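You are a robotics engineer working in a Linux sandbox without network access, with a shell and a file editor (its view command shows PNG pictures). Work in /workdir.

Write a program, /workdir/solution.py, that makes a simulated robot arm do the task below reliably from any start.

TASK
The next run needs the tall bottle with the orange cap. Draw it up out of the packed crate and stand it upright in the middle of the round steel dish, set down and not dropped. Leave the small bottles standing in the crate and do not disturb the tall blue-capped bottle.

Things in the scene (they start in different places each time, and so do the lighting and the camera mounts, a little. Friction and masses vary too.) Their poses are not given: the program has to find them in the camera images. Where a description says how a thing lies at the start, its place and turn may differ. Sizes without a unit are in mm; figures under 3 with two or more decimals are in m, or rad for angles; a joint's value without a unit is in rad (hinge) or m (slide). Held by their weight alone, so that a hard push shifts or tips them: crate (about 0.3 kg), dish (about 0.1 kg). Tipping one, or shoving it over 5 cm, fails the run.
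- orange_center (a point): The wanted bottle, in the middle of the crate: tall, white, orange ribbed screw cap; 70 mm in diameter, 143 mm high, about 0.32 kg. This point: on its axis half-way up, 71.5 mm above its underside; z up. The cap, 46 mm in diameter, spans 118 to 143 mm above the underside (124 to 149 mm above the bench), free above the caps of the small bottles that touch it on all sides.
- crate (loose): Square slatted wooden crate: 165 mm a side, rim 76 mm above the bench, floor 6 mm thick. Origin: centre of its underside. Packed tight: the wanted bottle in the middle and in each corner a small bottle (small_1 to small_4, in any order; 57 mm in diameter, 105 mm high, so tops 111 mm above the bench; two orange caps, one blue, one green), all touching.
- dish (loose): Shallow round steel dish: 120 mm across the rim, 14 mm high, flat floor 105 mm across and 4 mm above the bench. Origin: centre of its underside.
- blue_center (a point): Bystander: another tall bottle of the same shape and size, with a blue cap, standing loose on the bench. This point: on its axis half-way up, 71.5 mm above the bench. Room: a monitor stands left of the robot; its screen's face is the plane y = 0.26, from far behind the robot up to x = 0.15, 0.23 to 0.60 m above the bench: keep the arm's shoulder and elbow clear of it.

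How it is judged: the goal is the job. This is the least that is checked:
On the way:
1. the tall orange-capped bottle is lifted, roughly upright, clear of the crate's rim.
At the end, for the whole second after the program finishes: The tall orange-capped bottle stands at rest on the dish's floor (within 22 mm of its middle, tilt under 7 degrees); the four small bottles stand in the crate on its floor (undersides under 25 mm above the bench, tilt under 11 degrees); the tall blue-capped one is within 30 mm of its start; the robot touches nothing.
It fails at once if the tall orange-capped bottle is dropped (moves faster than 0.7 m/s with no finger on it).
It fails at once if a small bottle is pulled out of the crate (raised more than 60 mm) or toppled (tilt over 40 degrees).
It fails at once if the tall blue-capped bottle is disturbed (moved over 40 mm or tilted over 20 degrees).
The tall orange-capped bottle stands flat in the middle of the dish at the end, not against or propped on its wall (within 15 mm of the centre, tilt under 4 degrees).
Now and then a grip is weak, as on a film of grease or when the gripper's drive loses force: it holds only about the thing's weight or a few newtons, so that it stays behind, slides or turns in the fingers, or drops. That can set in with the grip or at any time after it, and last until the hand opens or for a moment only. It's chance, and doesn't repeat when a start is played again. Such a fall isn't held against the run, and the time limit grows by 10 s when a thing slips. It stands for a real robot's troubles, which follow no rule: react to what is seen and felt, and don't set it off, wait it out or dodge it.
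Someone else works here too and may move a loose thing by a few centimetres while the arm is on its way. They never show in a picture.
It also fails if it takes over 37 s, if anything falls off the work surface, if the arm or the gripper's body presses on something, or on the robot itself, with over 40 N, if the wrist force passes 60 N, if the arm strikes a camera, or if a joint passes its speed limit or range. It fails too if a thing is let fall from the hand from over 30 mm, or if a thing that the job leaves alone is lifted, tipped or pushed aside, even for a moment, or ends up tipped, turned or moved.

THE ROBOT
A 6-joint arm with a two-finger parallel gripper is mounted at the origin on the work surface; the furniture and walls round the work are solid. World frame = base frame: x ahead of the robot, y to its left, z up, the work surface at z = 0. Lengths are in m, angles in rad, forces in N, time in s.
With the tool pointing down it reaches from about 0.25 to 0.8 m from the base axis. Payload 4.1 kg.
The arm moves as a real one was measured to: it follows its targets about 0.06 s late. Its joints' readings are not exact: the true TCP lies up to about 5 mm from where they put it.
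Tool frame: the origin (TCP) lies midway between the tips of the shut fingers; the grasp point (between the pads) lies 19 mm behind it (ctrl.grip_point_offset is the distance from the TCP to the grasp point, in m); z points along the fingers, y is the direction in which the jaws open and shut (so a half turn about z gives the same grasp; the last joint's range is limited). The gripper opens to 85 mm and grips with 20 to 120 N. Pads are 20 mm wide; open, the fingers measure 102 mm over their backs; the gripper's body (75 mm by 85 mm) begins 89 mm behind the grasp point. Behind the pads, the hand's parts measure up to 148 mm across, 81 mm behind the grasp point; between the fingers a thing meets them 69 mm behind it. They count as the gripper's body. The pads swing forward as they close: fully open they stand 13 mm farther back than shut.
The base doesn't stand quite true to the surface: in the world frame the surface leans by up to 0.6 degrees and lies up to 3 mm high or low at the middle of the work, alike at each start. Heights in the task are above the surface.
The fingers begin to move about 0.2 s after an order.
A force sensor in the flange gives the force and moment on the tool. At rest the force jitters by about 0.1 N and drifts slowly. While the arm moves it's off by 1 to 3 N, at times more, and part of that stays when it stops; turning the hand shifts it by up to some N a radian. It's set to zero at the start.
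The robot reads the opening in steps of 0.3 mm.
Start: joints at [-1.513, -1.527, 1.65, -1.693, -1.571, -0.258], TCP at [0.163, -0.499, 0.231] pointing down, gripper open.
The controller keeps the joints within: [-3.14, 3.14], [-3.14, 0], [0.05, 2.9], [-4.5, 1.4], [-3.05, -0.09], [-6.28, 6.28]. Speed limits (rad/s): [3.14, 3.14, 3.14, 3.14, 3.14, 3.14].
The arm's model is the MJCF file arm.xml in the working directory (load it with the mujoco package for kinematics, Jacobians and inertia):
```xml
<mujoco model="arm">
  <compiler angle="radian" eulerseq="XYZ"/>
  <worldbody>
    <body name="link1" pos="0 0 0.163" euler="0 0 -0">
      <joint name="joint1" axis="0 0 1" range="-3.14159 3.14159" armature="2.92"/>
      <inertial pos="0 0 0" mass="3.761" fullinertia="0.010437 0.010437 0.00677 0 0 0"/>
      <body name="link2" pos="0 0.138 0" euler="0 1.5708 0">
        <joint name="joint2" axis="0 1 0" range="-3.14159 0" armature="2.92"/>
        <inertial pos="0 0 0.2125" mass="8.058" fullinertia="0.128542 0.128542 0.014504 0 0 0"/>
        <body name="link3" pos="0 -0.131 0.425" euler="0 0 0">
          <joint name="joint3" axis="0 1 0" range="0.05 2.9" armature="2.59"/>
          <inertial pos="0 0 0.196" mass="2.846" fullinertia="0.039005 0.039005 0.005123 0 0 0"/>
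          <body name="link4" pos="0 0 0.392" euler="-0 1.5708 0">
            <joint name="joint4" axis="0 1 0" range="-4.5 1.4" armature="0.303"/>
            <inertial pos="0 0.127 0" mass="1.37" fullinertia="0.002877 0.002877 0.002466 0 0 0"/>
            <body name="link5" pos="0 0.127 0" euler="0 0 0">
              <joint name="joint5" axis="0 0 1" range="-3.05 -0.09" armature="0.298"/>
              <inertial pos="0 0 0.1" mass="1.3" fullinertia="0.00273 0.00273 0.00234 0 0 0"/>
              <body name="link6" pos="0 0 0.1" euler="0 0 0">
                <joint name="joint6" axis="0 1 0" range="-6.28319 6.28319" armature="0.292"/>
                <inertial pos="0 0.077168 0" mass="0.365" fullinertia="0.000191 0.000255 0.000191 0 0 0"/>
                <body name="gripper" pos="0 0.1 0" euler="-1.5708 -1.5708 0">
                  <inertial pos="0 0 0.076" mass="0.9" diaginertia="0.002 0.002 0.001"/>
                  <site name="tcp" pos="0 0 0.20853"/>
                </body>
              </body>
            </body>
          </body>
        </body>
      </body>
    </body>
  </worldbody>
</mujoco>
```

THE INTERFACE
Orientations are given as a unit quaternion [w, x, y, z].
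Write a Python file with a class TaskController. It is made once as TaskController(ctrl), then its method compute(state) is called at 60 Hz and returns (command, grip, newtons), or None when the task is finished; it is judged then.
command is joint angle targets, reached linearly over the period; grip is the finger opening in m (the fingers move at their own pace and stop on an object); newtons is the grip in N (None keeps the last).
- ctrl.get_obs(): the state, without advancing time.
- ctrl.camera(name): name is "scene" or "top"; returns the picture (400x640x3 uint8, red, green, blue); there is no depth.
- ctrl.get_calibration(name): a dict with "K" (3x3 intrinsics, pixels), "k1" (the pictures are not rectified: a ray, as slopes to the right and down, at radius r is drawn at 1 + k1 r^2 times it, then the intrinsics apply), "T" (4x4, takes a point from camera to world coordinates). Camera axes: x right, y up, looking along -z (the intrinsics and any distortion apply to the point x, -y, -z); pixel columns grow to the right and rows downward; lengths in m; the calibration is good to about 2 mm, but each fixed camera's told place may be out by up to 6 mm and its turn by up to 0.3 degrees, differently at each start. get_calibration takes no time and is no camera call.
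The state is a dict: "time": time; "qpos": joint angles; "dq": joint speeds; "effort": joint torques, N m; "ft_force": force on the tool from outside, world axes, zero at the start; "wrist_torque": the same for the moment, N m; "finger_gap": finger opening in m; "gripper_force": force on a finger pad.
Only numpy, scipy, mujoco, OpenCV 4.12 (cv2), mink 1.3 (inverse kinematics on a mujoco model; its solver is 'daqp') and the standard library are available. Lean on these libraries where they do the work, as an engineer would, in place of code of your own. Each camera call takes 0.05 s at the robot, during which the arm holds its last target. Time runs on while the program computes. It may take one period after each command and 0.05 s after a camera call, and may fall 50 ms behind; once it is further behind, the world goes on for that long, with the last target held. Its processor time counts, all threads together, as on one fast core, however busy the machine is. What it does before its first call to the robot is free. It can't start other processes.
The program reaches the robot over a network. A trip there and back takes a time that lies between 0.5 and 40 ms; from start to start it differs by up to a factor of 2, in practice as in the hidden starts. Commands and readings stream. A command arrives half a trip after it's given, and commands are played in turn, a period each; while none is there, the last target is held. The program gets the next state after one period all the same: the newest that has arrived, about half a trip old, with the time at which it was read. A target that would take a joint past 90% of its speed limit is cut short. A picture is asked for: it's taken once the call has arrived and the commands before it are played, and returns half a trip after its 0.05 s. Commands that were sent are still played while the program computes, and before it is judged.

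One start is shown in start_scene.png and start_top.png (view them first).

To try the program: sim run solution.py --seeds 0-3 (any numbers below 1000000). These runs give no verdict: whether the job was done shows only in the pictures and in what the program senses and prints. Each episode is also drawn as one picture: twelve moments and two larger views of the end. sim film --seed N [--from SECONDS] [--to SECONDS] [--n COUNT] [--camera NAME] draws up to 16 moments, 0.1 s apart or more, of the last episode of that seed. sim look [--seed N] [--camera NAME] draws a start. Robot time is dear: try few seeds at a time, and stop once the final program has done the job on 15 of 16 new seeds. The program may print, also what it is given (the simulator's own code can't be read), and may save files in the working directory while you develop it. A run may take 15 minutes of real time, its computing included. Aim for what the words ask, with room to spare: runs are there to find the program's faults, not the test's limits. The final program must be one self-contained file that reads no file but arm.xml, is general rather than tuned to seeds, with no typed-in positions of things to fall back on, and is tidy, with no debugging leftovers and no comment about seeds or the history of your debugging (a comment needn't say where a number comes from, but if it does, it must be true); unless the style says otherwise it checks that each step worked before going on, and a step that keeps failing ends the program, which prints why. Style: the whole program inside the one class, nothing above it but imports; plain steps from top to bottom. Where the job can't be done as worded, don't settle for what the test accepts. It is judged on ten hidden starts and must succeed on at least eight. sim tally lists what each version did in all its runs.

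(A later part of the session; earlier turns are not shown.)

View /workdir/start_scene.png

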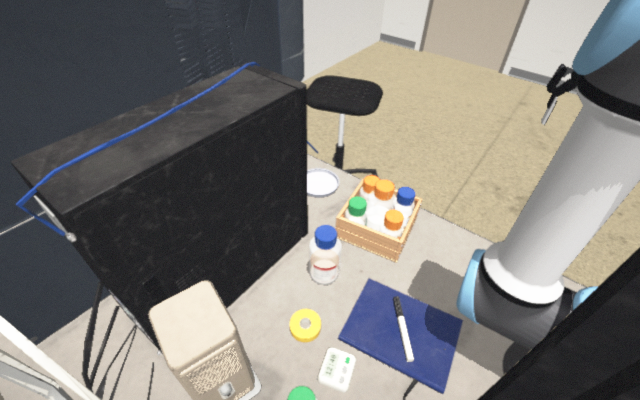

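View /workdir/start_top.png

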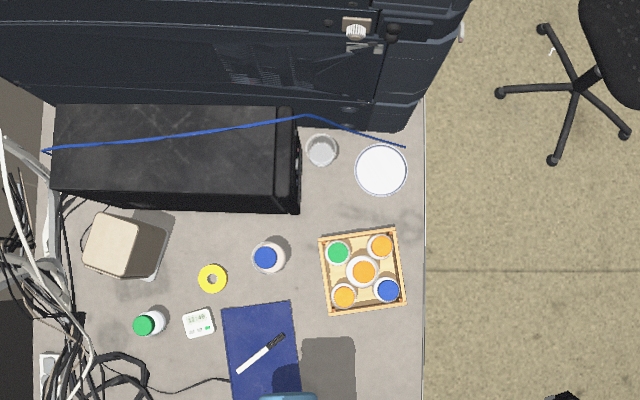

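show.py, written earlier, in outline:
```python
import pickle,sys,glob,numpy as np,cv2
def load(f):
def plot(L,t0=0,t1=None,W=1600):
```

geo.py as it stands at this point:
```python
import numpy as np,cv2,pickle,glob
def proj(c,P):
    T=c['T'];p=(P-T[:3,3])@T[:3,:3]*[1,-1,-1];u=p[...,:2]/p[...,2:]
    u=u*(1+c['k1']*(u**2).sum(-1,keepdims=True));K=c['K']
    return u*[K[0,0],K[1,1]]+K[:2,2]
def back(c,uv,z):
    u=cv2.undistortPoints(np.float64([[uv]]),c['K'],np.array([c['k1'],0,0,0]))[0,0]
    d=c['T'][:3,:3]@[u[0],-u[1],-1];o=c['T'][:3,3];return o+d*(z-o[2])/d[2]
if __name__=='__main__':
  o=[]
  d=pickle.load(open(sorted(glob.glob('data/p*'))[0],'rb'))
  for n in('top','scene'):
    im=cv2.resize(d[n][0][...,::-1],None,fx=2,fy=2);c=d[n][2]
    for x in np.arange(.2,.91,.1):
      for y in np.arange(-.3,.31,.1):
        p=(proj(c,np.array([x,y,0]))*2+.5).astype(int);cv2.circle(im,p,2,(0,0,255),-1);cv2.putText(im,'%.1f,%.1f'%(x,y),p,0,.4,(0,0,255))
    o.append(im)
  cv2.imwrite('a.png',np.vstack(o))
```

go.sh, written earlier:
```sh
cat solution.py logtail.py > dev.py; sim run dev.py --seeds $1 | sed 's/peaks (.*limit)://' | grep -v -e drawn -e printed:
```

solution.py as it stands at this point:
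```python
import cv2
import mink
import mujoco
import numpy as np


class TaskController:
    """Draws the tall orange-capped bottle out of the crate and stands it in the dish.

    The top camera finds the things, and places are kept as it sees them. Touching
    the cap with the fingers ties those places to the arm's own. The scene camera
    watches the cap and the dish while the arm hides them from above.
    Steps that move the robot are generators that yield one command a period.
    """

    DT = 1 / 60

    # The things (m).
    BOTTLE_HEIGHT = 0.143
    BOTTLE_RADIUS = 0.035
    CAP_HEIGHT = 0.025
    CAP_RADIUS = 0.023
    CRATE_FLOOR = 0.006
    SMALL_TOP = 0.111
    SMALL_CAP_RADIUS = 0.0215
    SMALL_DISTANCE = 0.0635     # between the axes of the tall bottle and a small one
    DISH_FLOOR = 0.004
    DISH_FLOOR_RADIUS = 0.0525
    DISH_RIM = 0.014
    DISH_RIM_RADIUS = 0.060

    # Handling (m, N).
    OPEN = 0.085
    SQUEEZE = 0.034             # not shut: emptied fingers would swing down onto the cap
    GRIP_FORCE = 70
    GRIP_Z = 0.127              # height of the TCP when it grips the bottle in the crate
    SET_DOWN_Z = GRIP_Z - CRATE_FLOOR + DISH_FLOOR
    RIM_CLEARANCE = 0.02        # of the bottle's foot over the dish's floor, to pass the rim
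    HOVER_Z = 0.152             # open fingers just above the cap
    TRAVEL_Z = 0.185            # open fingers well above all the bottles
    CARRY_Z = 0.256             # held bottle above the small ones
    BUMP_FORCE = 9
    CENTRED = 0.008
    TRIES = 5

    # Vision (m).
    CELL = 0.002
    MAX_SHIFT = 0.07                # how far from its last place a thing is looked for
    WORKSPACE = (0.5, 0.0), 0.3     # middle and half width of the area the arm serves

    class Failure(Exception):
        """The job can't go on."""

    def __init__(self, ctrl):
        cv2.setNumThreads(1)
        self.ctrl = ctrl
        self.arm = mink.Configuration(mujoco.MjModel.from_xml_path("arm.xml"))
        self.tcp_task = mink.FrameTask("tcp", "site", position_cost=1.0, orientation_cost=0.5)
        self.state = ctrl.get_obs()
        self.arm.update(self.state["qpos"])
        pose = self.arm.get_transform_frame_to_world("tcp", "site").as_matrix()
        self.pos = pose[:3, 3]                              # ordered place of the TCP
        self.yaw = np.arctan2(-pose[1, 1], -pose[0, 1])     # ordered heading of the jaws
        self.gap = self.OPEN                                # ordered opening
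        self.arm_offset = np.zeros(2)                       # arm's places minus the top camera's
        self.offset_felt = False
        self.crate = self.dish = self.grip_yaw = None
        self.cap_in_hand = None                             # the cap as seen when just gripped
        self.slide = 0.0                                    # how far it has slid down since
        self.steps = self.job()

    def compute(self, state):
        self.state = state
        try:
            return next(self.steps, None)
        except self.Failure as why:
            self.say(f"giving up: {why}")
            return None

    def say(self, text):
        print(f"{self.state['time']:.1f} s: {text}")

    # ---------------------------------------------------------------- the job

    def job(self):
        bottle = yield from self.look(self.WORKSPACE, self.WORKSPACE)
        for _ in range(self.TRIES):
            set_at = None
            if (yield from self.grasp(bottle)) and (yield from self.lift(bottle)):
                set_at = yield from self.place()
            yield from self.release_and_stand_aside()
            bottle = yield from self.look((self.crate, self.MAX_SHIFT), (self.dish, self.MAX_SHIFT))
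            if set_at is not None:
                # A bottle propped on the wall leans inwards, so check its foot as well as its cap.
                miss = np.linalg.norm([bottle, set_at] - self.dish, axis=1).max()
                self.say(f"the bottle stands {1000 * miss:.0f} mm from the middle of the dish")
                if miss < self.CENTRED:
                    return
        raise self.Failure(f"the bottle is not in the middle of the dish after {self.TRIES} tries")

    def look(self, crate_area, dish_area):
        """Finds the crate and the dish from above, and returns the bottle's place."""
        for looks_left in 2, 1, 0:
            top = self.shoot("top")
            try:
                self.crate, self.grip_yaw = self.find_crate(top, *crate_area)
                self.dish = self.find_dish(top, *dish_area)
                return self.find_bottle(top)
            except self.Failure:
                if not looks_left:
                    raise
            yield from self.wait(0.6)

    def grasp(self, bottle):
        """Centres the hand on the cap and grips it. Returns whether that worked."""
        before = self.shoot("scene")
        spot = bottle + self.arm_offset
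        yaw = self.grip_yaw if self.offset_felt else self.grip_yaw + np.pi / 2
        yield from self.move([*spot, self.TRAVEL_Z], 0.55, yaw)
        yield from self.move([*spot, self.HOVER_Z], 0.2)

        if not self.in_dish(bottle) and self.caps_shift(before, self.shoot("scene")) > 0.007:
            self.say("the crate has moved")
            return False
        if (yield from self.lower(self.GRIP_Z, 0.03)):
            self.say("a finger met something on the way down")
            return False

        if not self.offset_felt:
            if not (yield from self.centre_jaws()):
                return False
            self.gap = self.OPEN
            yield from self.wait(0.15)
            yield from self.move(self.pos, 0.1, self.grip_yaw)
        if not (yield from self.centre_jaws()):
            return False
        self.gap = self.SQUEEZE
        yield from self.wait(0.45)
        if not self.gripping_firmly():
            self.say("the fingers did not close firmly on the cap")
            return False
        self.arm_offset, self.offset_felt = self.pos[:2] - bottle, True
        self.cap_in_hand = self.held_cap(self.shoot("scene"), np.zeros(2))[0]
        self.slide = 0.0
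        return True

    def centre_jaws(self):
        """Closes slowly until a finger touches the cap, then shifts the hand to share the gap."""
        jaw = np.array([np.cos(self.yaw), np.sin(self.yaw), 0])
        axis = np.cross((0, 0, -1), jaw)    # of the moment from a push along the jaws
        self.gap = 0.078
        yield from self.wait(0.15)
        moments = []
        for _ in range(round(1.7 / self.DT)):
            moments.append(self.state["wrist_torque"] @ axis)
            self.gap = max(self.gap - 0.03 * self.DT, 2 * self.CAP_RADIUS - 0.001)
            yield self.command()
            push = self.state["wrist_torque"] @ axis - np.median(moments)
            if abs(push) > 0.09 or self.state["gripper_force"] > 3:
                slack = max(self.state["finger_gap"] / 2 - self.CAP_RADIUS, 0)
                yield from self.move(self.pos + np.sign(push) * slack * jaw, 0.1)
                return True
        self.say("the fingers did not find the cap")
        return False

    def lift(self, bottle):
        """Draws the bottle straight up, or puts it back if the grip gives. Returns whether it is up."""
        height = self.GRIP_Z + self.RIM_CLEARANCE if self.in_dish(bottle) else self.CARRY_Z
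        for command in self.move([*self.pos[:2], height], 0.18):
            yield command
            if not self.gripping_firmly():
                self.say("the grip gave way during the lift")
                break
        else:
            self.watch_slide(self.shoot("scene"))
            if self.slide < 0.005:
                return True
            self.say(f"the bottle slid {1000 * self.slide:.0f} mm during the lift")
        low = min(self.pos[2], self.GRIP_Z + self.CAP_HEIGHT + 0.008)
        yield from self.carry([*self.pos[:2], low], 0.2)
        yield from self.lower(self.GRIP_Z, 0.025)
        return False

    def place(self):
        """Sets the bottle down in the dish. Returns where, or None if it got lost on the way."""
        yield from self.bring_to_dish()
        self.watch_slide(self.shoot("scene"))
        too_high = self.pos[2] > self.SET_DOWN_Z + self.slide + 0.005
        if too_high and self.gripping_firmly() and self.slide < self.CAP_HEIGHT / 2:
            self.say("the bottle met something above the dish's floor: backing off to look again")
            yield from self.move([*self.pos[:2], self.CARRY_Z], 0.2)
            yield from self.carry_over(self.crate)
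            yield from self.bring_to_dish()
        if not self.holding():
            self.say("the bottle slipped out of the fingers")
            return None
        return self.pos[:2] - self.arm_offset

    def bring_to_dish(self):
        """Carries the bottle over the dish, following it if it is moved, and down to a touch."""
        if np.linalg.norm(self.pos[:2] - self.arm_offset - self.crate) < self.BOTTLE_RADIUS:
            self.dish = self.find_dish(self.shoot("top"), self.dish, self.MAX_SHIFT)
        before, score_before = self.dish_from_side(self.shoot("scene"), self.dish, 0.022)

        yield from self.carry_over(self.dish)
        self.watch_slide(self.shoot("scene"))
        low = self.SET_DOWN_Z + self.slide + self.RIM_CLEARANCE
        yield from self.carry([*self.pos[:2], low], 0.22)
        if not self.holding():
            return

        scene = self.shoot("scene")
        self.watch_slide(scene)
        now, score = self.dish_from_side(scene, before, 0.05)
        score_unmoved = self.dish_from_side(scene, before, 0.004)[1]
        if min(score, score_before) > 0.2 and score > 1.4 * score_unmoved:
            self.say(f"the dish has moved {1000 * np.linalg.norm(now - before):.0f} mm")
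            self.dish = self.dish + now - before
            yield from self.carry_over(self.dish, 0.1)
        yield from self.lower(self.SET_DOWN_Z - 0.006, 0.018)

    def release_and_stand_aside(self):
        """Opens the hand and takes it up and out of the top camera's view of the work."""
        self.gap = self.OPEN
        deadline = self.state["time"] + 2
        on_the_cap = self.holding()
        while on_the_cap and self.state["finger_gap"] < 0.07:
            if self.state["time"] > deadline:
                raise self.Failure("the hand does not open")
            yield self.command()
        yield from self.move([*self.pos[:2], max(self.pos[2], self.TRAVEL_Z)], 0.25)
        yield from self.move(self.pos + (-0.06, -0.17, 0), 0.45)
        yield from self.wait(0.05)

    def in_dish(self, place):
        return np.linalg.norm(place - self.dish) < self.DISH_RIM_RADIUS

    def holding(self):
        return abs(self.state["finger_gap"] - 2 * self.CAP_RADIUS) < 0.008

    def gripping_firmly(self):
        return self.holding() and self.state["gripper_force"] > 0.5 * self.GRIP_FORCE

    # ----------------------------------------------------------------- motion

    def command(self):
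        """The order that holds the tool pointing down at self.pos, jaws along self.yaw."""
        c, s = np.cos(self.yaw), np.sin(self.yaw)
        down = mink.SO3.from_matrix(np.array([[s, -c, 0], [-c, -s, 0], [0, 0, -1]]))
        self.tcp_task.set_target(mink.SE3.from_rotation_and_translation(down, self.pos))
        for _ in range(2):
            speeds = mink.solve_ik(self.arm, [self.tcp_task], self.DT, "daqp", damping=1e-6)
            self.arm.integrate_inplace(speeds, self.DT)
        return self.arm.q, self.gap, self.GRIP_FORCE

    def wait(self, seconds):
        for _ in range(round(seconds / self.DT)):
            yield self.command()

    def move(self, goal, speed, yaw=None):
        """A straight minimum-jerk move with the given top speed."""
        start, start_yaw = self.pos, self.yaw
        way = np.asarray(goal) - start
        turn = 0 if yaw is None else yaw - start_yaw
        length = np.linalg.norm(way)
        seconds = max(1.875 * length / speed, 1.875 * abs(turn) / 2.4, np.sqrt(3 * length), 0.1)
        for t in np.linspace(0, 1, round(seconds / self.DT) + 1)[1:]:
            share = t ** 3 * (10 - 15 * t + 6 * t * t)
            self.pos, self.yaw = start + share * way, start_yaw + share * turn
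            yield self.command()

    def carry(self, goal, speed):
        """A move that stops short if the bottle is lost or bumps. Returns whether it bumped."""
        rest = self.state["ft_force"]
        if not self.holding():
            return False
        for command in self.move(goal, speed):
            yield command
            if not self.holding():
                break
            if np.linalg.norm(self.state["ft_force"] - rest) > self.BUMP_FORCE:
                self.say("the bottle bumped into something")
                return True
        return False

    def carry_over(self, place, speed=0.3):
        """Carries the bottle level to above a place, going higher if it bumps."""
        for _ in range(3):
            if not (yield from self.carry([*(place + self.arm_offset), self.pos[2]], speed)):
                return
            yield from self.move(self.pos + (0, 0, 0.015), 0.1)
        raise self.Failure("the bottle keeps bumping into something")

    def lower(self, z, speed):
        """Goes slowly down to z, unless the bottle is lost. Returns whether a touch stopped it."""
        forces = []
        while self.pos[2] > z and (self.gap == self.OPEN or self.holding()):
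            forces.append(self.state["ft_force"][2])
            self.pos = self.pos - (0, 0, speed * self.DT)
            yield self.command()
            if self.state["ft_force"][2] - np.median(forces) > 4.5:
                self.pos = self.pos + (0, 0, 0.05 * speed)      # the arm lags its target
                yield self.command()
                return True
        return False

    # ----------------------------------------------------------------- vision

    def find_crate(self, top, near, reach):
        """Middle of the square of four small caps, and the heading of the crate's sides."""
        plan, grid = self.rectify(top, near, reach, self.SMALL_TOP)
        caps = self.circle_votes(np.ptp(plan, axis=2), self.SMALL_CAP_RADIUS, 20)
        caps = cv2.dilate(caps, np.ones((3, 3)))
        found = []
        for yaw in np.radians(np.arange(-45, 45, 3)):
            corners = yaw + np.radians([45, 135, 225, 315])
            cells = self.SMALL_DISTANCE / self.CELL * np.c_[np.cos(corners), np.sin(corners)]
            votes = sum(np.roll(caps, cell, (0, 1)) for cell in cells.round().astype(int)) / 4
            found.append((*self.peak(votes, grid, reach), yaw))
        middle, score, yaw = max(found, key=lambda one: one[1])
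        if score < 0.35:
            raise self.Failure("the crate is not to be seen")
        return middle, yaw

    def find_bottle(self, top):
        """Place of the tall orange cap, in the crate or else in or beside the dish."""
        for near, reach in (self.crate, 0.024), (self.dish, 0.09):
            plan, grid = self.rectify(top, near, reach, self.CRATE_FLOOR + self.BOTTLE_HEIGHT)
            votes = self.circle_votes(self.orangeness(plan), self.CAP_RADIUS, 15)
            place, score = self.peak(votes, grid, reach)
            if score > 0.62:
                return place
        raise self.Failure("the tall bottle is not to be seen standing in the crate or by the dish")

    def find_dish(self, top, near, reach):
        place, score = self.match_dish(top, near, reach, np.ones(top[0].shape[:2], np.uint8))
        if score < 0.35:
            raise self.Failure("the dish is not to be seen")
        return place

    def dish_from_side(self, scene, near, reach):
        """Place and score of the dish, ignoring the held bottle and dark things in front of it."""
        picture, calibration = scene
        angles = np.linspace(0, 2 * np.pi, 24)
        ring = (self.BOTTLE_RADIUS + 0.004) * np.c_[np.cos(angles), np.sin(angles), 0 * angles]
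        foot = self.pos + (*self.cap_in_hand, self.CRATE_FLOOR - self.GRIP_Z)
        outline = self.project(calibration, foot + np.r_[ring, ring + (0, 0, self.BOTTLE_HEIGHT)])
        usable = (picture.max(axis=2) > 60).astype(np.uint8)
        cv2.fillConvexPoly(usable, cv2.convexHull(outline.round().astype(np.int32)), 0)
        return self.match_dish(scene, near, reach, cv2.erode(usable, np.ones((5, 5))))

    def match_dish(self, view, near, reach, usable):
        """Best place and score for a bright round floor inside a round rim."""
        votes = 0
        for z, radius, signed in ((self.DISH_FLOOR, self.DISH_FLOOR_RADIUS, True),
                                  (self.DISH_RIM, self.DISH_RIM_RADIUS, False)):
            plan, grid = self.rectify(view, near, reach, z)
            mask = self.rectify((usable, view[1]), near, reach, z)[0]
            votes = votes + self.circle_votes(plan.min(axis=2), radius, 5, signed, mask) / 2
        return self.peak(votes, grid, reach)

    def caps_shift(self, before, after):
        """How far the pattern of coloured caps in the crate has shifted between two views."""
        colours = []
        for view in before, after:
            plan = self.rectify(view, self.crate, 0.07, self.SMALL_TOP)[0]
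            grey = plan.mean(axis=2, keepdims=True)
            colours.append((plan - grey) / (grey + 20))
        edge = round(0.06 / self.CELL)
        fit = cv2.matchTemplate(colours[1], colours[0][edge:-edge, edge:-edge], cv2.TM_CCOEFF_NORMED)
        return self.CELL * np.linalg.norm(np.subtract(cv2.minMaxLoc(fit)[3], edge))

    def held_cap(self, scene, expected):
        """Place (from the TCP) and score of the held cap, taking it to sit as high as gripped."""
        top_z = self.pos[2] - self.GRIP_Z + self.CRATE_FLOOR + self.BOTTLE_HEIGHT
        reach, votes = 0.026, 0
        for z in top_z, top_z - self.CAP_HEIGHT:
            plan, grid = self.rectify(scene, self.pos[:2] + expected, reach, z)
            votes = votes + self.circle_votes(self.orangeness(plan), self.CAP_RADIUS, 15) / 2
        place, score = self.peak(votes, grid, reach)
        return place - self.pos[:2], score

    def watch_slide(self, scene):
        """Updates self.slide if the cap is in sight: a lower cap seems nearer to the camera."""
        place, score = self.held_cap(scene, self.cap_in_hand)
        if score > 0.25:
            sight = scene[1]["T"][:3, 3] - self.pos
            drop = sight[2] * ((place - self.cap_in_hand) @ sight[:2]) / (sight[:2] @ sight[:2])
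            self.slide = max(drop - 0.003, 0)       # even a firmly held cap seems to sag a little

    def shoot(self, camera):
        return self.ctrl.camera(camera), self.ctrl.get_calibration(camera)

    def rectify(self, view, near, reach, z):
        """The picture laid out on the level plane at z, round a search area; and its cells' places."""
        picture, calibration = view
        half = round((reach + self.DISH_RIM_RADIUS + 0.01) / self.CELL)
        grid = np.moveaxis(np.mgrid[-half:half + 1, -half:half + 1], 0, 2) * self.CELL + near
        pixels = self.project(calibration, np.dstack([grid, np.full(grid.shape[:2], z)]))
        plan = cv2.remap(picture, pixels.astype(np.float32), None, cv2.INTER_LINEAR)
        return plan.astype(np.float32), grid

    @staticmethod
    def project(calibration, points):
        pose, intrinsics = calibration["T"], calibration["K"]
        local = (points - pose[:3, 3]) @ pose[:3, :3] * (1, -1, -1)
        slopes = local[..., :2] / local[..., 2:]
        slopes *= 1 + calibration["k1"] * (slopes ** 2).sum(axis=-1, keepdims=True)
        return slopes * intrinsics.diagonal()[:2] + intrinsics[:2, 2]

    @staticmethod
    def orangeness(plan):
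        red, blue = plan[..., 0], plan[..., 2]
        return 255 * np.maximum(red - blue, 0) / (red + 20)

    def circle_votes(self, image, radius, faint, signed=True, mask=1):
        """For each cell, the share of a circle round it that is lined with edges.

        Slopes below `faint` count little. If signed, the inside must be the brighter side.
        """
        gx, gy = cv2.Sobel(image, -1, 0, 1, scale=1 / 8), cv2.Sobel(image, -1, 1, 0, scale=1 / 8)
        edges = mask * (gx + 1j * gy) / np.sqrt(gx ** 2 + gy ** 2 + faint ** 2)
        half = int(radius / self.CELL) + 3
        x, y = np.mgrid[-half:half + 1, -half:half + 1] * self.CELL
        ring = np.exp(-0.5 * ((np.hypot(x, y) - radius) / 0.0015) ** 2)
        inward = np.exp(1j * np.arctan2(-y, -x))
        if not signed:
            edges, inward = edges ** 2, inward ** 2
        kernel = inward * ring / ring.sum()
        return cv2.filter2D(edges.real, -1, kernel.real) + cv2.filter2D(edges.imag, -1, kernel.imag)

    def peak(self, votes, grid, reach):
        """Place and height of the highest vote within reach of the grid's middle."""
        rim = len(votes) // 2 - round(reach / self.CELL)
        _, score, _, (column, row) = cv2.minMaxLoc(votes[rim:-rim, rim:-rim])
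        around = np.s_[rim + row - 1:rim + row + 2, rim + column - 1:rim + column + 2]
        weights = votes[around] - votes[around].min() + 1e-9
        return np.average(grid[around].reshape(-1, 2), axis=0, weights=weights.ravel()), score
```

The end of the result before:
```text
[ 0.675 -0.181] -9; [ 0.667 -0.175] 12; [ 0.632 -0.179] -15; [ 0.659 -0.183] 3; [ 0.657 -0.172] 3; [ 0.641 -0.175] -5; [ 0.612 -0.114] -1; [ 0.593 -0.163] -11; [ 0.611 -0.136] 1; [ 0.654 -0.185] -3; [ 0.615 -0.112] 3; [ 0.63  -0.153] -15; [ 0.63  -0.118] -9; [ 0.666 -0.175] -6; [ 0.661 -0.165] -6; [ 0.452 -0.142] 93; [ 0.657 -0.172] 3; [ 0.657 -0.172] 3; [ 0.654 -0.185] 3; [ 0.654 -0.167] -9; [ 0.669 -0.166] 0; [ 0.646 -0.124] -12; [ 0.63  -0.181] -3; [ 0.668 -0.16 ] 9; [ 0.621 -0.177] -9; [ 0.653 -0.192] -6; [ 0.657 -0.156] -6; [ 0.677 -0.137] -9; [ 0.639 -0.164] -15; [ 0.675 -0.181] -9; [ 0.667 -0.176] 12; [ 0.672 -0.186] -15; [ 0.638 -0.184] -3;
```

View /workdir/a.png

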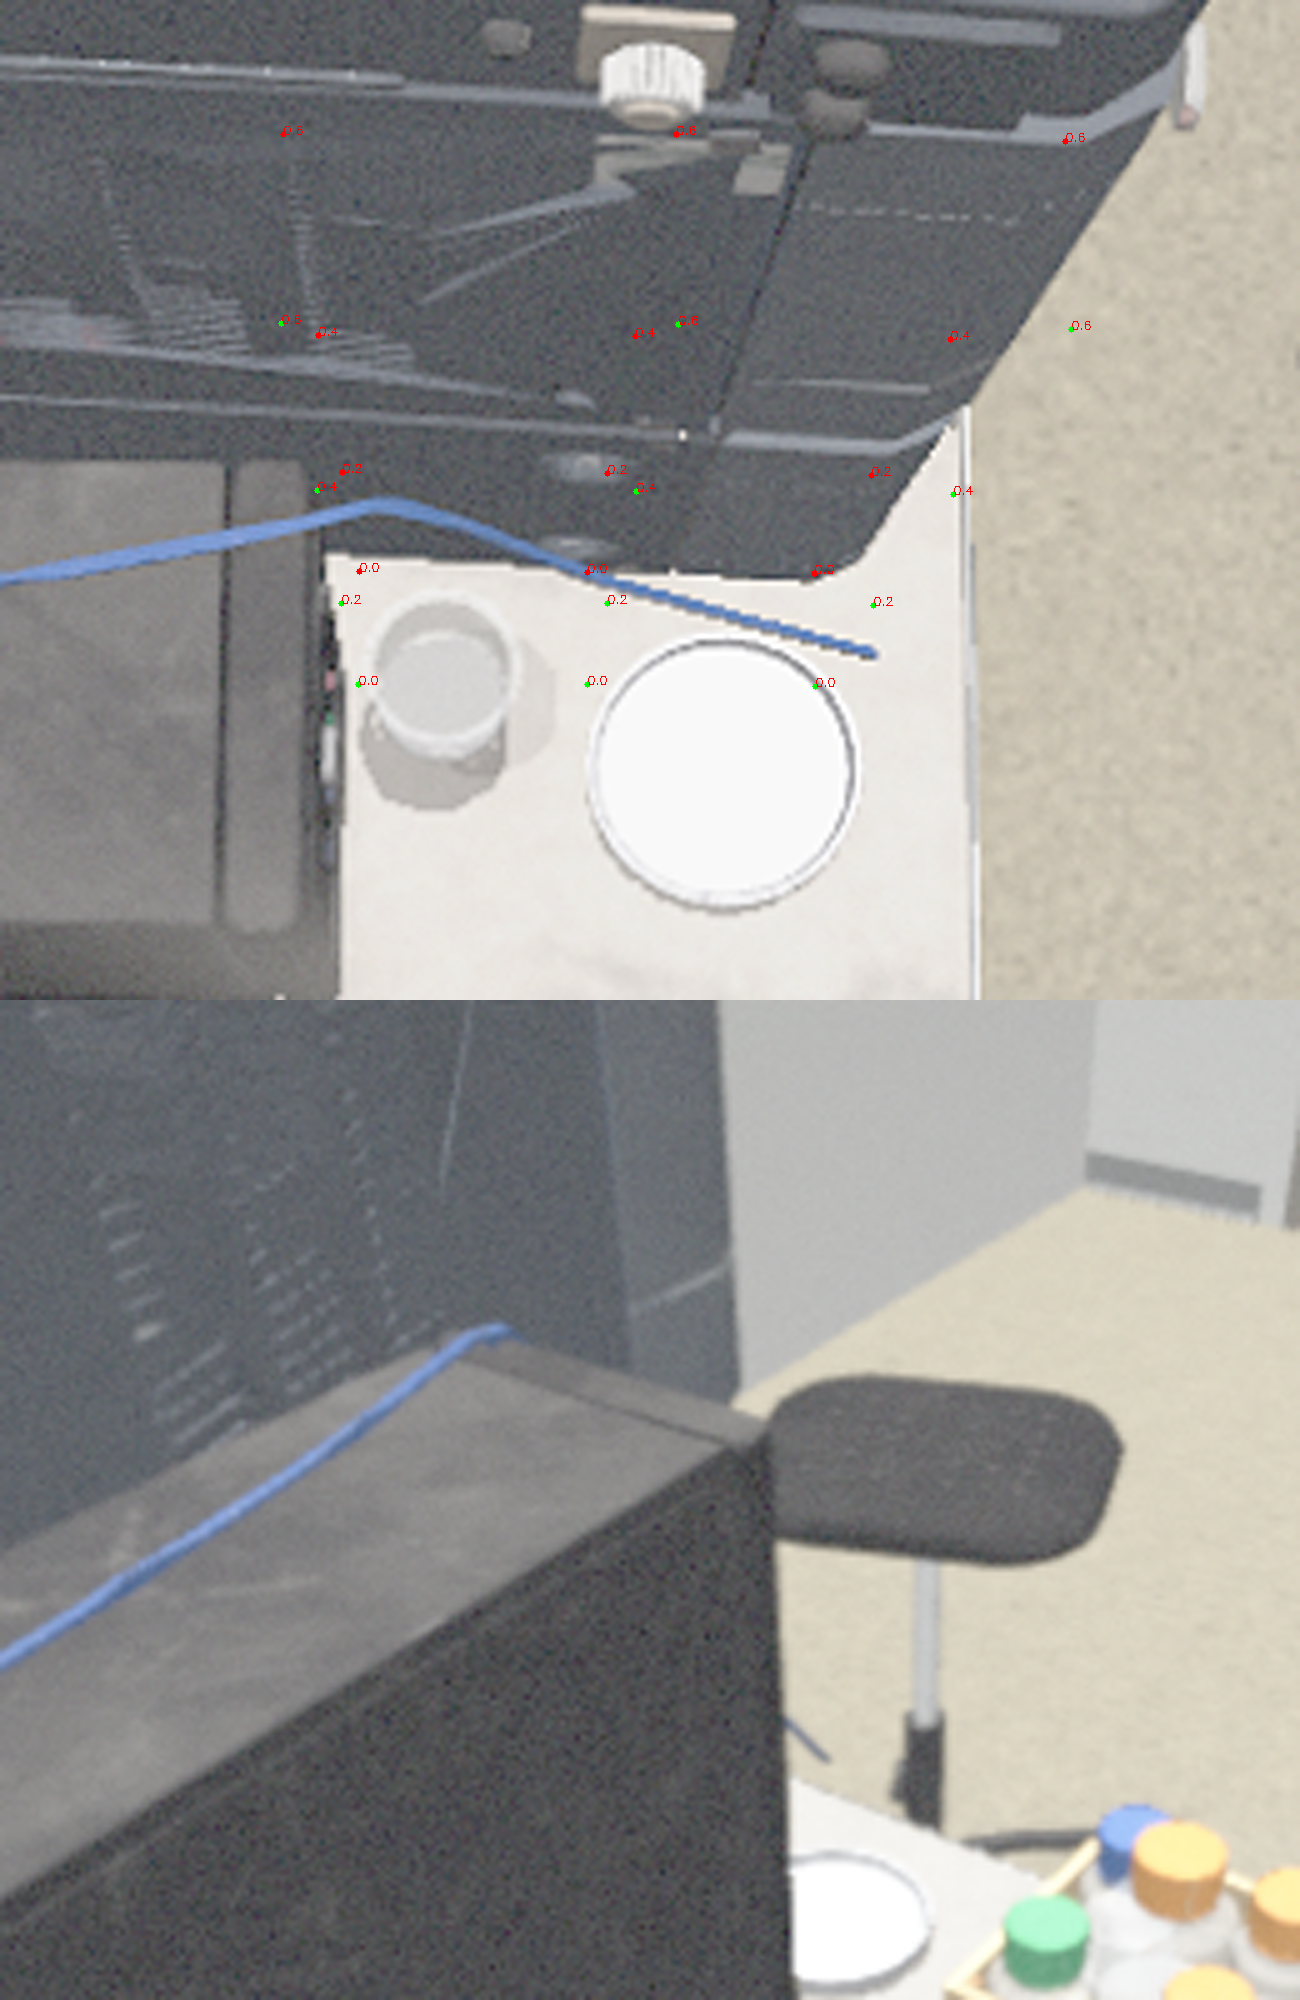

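```bash
cd /workdir; python - <<'E'
from show import *; from geo import *
X=[]
for f in sorted(glob.glob('*/r1*')):
  pic,c=load(f)[1][0][2];g=cv2.medianBlur(pic.max(2),3);o=[]
  for a,d in(((.85,-.18,0),(-1,0,0)),((.85,-.06,0),(-1,0,0)),((.58,.03,0),(0,-1,0)),((.63,.03,0),(0,-1,0))):
    P=np.array(a)+np.arange(0,.15,.001)[:,None]*d;u=proj(c,P).round().astype(int);v=g[u[:,1],u[:,0]]>100
    k=np.argmax(np.convolve(v,np.ones(8),'valid')==8);o.append(P[k]@np.abs(d))
  X.append(o)
print(np.percentile(X,[10,50,90],axis=0).round(3))
s=open('solution.py').read()
def R(a,b):
    global s
    assert s.count(a)==1,a
    s=s.replace(a,b)
R('''    # Handling (m, N).
''','''    # Fixed furniture round the dish's corner of the bench, measured with the top camera (m).
    CABINET_X = 0.745
    TOWER_Y = 0.0

    # Handling (m, N).
    HAND_ROOM = 0.105           # wanted beside the TCP along the jaws, where the hand is widest
    WRIST_ROOM = 0.052          # needed in any direction
''')
R('''        yaw = self.grip_yaw if self.offset_felt else self.grip_yaw + np.pi / 2
        yield from self.move([*spot, self.TRAVEL_Z], 0.55, yaw)
''','''        yaw = self.jaw_heading(spot)
        first_yaw = yaw if self.offset_felt else yaw + np.pi / 2
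        yield from self.move([*spot, self.TRAVEL_Z], 0.55, first_yaw)
''')
R("self.move(self.pos, 0.1, self.grip_yaw)","self.move(self.pos, 0.1, yaw)")
R('''        self.cap_in_hand = self.held_cap(''','''        if self.jaws_show_cap():
            self.cap_in_hand = self.held_cap(''')
R("self.cap_in_hand = None       ","self.cap_in_hand = np.zeros(2)")
R("if score > 0.25:","if score > 0.25 and self.jaws_show_cap():")
R('''    def in_dish(''','''    def jaw_heading(self, spot):
        """Jaws along the crate's side, unless the cabinet leaves too little room for that."""
        if self.CABINET_X - spot[0] < min(self.HAND_ROOM, self.TOWER_Y - spot[1]):
            return np.pi / 2
        return self.crate_yaw

    def jaws_show_cap(self):
        """Whether the scene camera looks in between the fingers."""
        return abs(self.yaw) < np.pi / 3

    def in_dish(''')
s=s.replace("grip_yaw","crate_yaw")
R("def carry(self, goal, speed):","def carry(self, goal, speed, yaw=None):")
R("self.move(goal, speed):","self.move(goal, speed, yaw):")
R('''        for _ in range(3):
            if not (yield from self.carry([*(place + self.arm_offset), self.pos[2]], speed)):
''','''        limit = np.array([self.CABINET_X, self.TOWER_Y]) - self.WRIST_ROOM
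        spot = np.minimum(place + self.arm_offset, limit)
        for _ in range(3):
            if not (yield from self.carry([*spot, self.pos[2]], speed, self.jaw_heading(spot))):
''')
R("BUMP_FORCE = 9","BUMP_FORCE = 12")
open('solution.py','w').write(s)
E
mv data/r* old; for s in 1001 1007-1008 1013; do bash go.sh $s; done; python - <<'E'
from show import *
for f in sorted(glob.glob('data/r1*')):
  L,P=load(f);i=L['pos'][:,0].argmax();m=L['pos'][:,2]>.2555;F=L['ft_force'][m];print(L['pos'][i,:2],round(np.degrees(L['yaw'][i])),np.linalg.norm(F-F[0],axis=1).max())
E
python show.py -1
```

View /workdir/b.png

```text
[[ 0.747  0.754 -0.004 -0.005]
 [ 0.754  0.76   0.     0.   ]
 [ 0.759  0.768  0.005  0.006]]
seed 1001: ran (29.54 s, 0.12 s of it while the program computed)
   {'wrist_N': 15.59, 'joint_speed': 0.75}; upsets: ['dish was moved 31 mm at 11.3 s']
    /workdir/data/r1799219119508230179.pkl
    12.4 s: the bottle met something above the dish's floor: backing off to look again
    20.6 s: the bottle stands 10 mm from the middle of the dish
    28.1 s: the bottle stands 7 mm from the middle of the dish
1 run
seed 1007: ran (16.49 s, 0.12 s of it while the program computed)
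   {'wrist_N': 19.31, 'joint_speed': 0.75}; upsets: ['dish was moved 19 mm at 2.2 s']
    /workdir/data/r1799219177033930780.pkl
    15.1 s: the bottle stands 3 mm from the middle of the dish
seed 1008: ran (16.14 s, 0.12 s of it while the program computed)
   {'wrist_N': 11.4, 'joint_speed': 0.75}; upsets: ['dish was moved 19 mm at 2.0 s']
    /workdir/data/r1799219177049176109.pkl
    14.7 s: the bottle stands 3 mm from the middle of the dish
2 run
seed 1013: ran (16.13 s, 0.12 s of it while the program computed)
   {'wrist_N': 14.31, 'joint_speed': 0.75}; upsets: ['dish was moved 30 mm at 7.2 s']
    /workdir/data/r1799219204688798962.pkl
    14.7 s: the bottle stands 4 mm from the middle of the dish
1 run
[ 0.693      -0.15194479] 90 5.584867419229376
[ 0.68376082 -0.15686404] 90 5.29273716111679
[ 0.68592835 -0.19896177] 90 3.9702792443378025
[ 0.693      -0.13756198] 90 5.474292046299249
```

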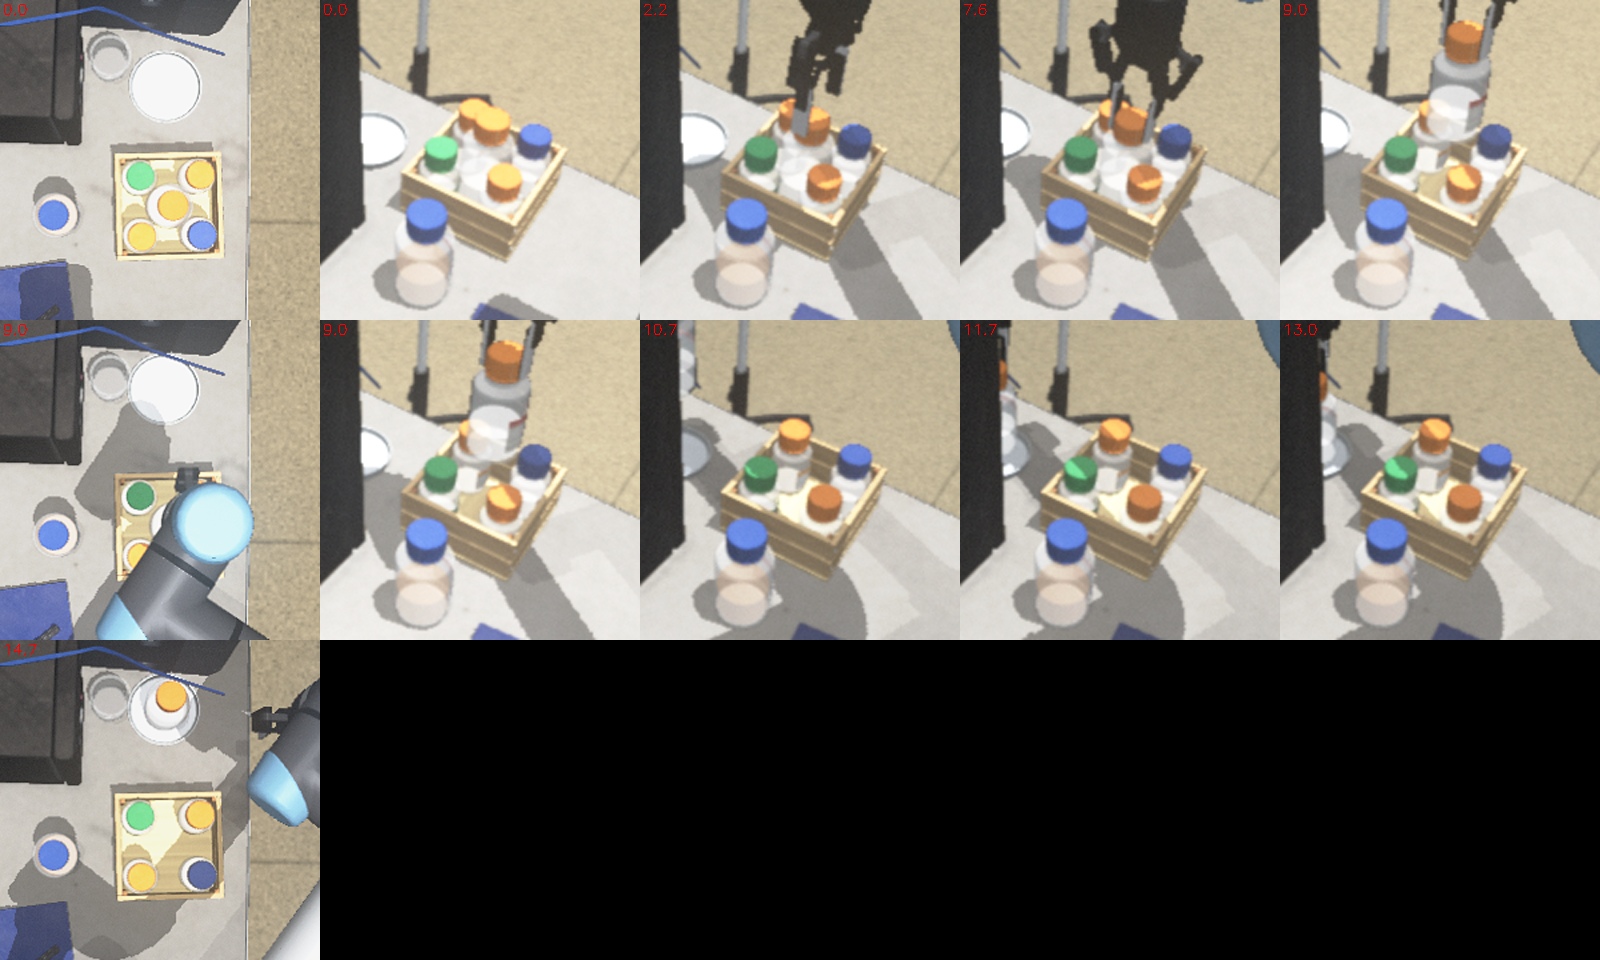

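```bash
cd /workdir; sed -i 's/CABINET_X = 0.745/CABINET_X = 0.753/;s/HAND_ROOM = 0.105/HAND_ROOM = 0.110/' solution.py; sim run solution.py --seeds 1001 | sed 's/peaks (.*limit)://' | tee o.txt; if ! grep -q -e stopped -e giving -e bump o.txt; then for r in 2000-2007 2008-2015; do sim run solution.py --seeds $r | sed 's/peaks (.*limit)://' | grep -v -e printed: -e drawn; done; fi
python - <<'E'
import cv2,glob,numpy as np
I=[cv2.imread(glob.glob(f'pics/film_*_{s}.png')[0])[765:1025,190:450] for s in range(2000,2016)]
cv2.imwrite('a.png',cv2.resize(np.vstack([np.hstack(I[k:k+4]) for k in range(0,16,4)]),None,fx=1.4,fy=1.4))
E
```

View /workdir/a.png

```text
seed 1001: ran (22.05 s, 0.12 s of it while the program computed)
   {'wrist_N': 15.59, 'joint_speed': 0.75}; upsets: ['dish was moved 31 mm at 11.3 s']
  printed:
    12.4 s: the bottle met something above the dish's floor: backing off to look again
    20.7 s: the bottle stands 3 mm from the middle of the dish
seed 1001 drawn, picture: /workdir/pics/film_56_1001.png
1 run
seed 2000: ran (16.22 s, 0.15 s of it while the program computed)
   {'wrist_N': 14.39, 'joint_speed': 0.75}; upsets: ['dish was moved 18 mm at 1.7 s']
    14.8 s: the bottle stands 4 mm from the middle of the dish
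seed 2001: ran (16.02 s, 0.14 s of it while the program computed)
   {'wrist_N': 12.49, 'joint_speed': 0.75}
    14.6 s: the bottle stands 2 mm from the middle of the dish
seed 2002: ran (15.88 s, 0.16 s of it while the program computed)
   {'wrist_N': 16.47, 'joint_speed': 0.75}
    14.5 s: the bottle stands 3 mm from the middle of the dish
seed 2003: ran (15.87 s, 0.17 s of it while the program computed)
   {'wrist_N': 14.19, 'joint_speed': 0.75}
    14.5 s: the bottle stands 3 mm from the middle of the dish
seed 2004: ran (16.2 s, 0.14 s of it while the program computed)
   {'wrist_N': 16.5, 'joint_speed': 0.75}; upsets: ['dish was moved 35 mm at 2.1 s']
    14.8 s: the bottle stands 2 mm from the middle of the dish
seed 2005: ran (21.12 s, 0.12 s of it while the program computed)
   {'wrist_N': 14.49, 'joint_speed': 0.75}; upsets: ['dish was moved 27 mm at 11.0 s']
    12.1 s: the bottle met something above the dish's floor: backing off to look again
    19.7 s: the bottle stands 2 mm from the middle of the dish
seed 2006: ran (15.97 s, 0.12 s of it while the program computed)
   {'wrist_N': 12.95, 'joint_speed': 0.75}; upsets: ['dish was moved 24 mm at 1.7 s']
    14.6 s: the bottle stands 2 mm from the middle of the dish
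seed 2007: ran (15.84 s, 0.14 s of it while the program computed)
   {'wrist_N': 12.64, 'joint_speed': 0.75}; upsets: ['dish was moved 34 mm at 1.7 s']
    14.5 s: the bottle stands 2 mm from the middle of the dish
8 run
seed 2008: ran (16.29 s, 0.12 s of it while the program computed)
   {'wrist_N': 13.28, 'joint_speed': 0.75}
    14.9 s: the bottle stands 3 mm from the middle of the dish
seed 2009: ran (15.28 s, 0.13 s of it while the program computed)
   {'wrist_N': 14.47, 'joint_speed': 0.75}; upsets: ['dish was moved 31 mm at 1.7 s']
    13.9 s: the bottle stands 3 mm from the middle of the dish
seed 2010: ran (21.5 s, 0.13 s of it while the program computed)
   {'wrist_N': 15.54, 'joint_speed': 0.75}
    7.3 s: the grip gave way during the lift
    20.1 s: the bottle stands 2 mm from the middle of the dish
seed 2011: ran (22.22 s, 0.12 s of it while the program computed)
   {'wrist_N': 14.93, 'joint_speed': 0.75}; upsets: ['dish was moved 30 mm at 11.6 s']
    12.7 s: the bottle met something above the dish's floor: backing off to look again
    20.8 s: the bottle stands 3 mm from the middle of the dish
seed 2012: ran (15.87 s, 0.12 s of it while the program computed)
   {'wrist_N': 13.79, 'joint_speed': 0.75}
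    14.5 s: the bottle stands 2 mm from the middle of the dish
seed 2013: ran (16.31 s, 0.14 s of it while the program computed)
   {'wrist_N': 15.66, 'joint_speed': 0.75}; upsets: ['dish was moved 24 mm at 2.6 s']
    14.9 s: the bottle stands 2 mm from the middle of the dish
seed 2014: ran (15.96 s, 0.13 s of it while the program computed)
   {'wrist_N': 14.86, 'joint_speed': 0.75}; upsets: ['dish was moved 28 mm at 2.1 s']
    14.6 s: the bottle stands 3 mm from the middle of the dish
seed 2015: ran (16.62 s, 0.13 s of it while the program computed)
   {'wrist_N': 13.42, 'joint_speed': 0.75}; upsets: ['dish was moved 31 mm at 2.7 s']
    15.2 s: the bottle stands 3 mm from the middle of the dish
8 run
```

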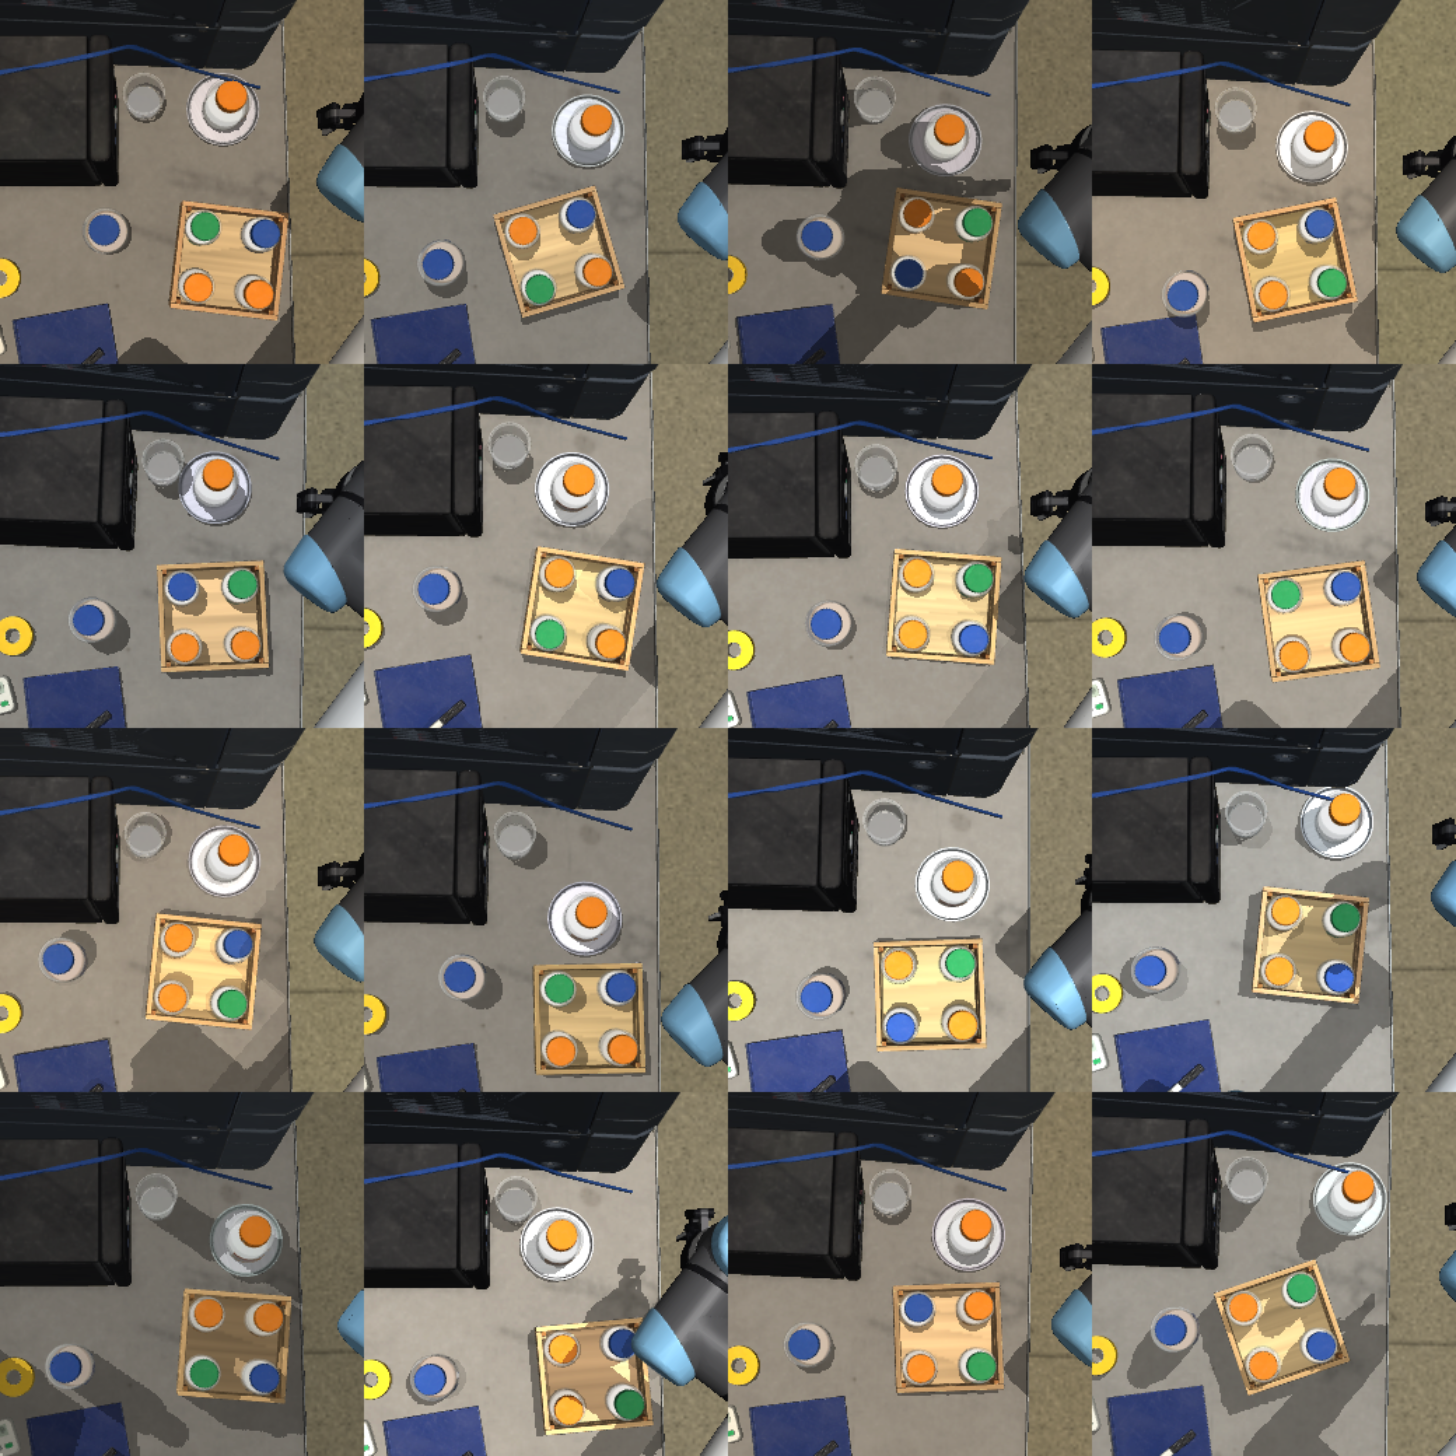

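```bash
cd /workdir; sim tally; rm -rf inj*.py t[1-5].py dev.py probe.py vis.py geo.py show.py logtail.py go.sh o.txt a.png b.png c.png data old __pycache__; grep -n -i -e seed -e debug -e 'open(' solution.py; wc -l solution.py; ls
```

```text
versions 1-3: 14 runs
version 4, dev.py: 12 runs, on seeds 8-19; peak wrist force 19 N, highest fall 0 mm, largest shift of a thing to be left alone 0 mm
version 5, inj1.py: 1 runs, on seeds 21; peak wrist force 50 N, highest fall 9 mm, largest shift of a thing to be left alone 0 mm
version 6, inj2.py: 1 runs, on seeds 22; peak wrist force 17 N, highest fall 46 mm, largest shift of a thing to be left alone 0 mm
version 7, inj3.py: 1 runs, on seeds 23; peak wrist force 16 N, highest fall 94 mm, largest shift of a thing to be left alone 0 mm
version 8, inj4.py: 1 runs, on seeds 24; peak wrist force 22 N, highest fall 11 mm, largest shift of a thing to be left alone 0 mm
version 9, inj1.py: 1 runs, on seeds 21; peak wrist force 14 N, highest fall 0 mm, largest shift of a thing to be left alone 0 mm
version 10, inj2.py: 1 runs, on seeds 22; peak wrist force 17 N, highest fall 9 mm, largest shift of a thing to be left alone 0 mm
version 11, inj3.py: 1 runs, on seeds 23; peak wrist force 16 N, highest fall 28 mm, largest shift of a thing to be left alone 0 mm
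version 12, inj4.py: 2 runs, on seeds 8-9; peak wrist force 16 N, highest fall 0 mm, largest shift of a thing to be left alone 0 mm
version 13, solution.py: 16 runs, on seeds 1000-1015; peak wrist force 54 N, highest fall 0 mm, largest shift of a thing to be left alone 0 mm
version 14, dev.py: 4 runs, on seeds 1001,1007-1008,1013; peak wrist force 19 N, highest fall 0 mm, largest shift of a thing to be left alone 0 mm
version 15, solution.py as it stands: 17 runs, on seeds 1001,2000-2015; peak wrist force 16 N, highest fall 0 mm, largest shift of a thing to be left alone 0 mm
458 solution.py
arm.xml
pics
solution.py
start_scene.png
start_top.png
```

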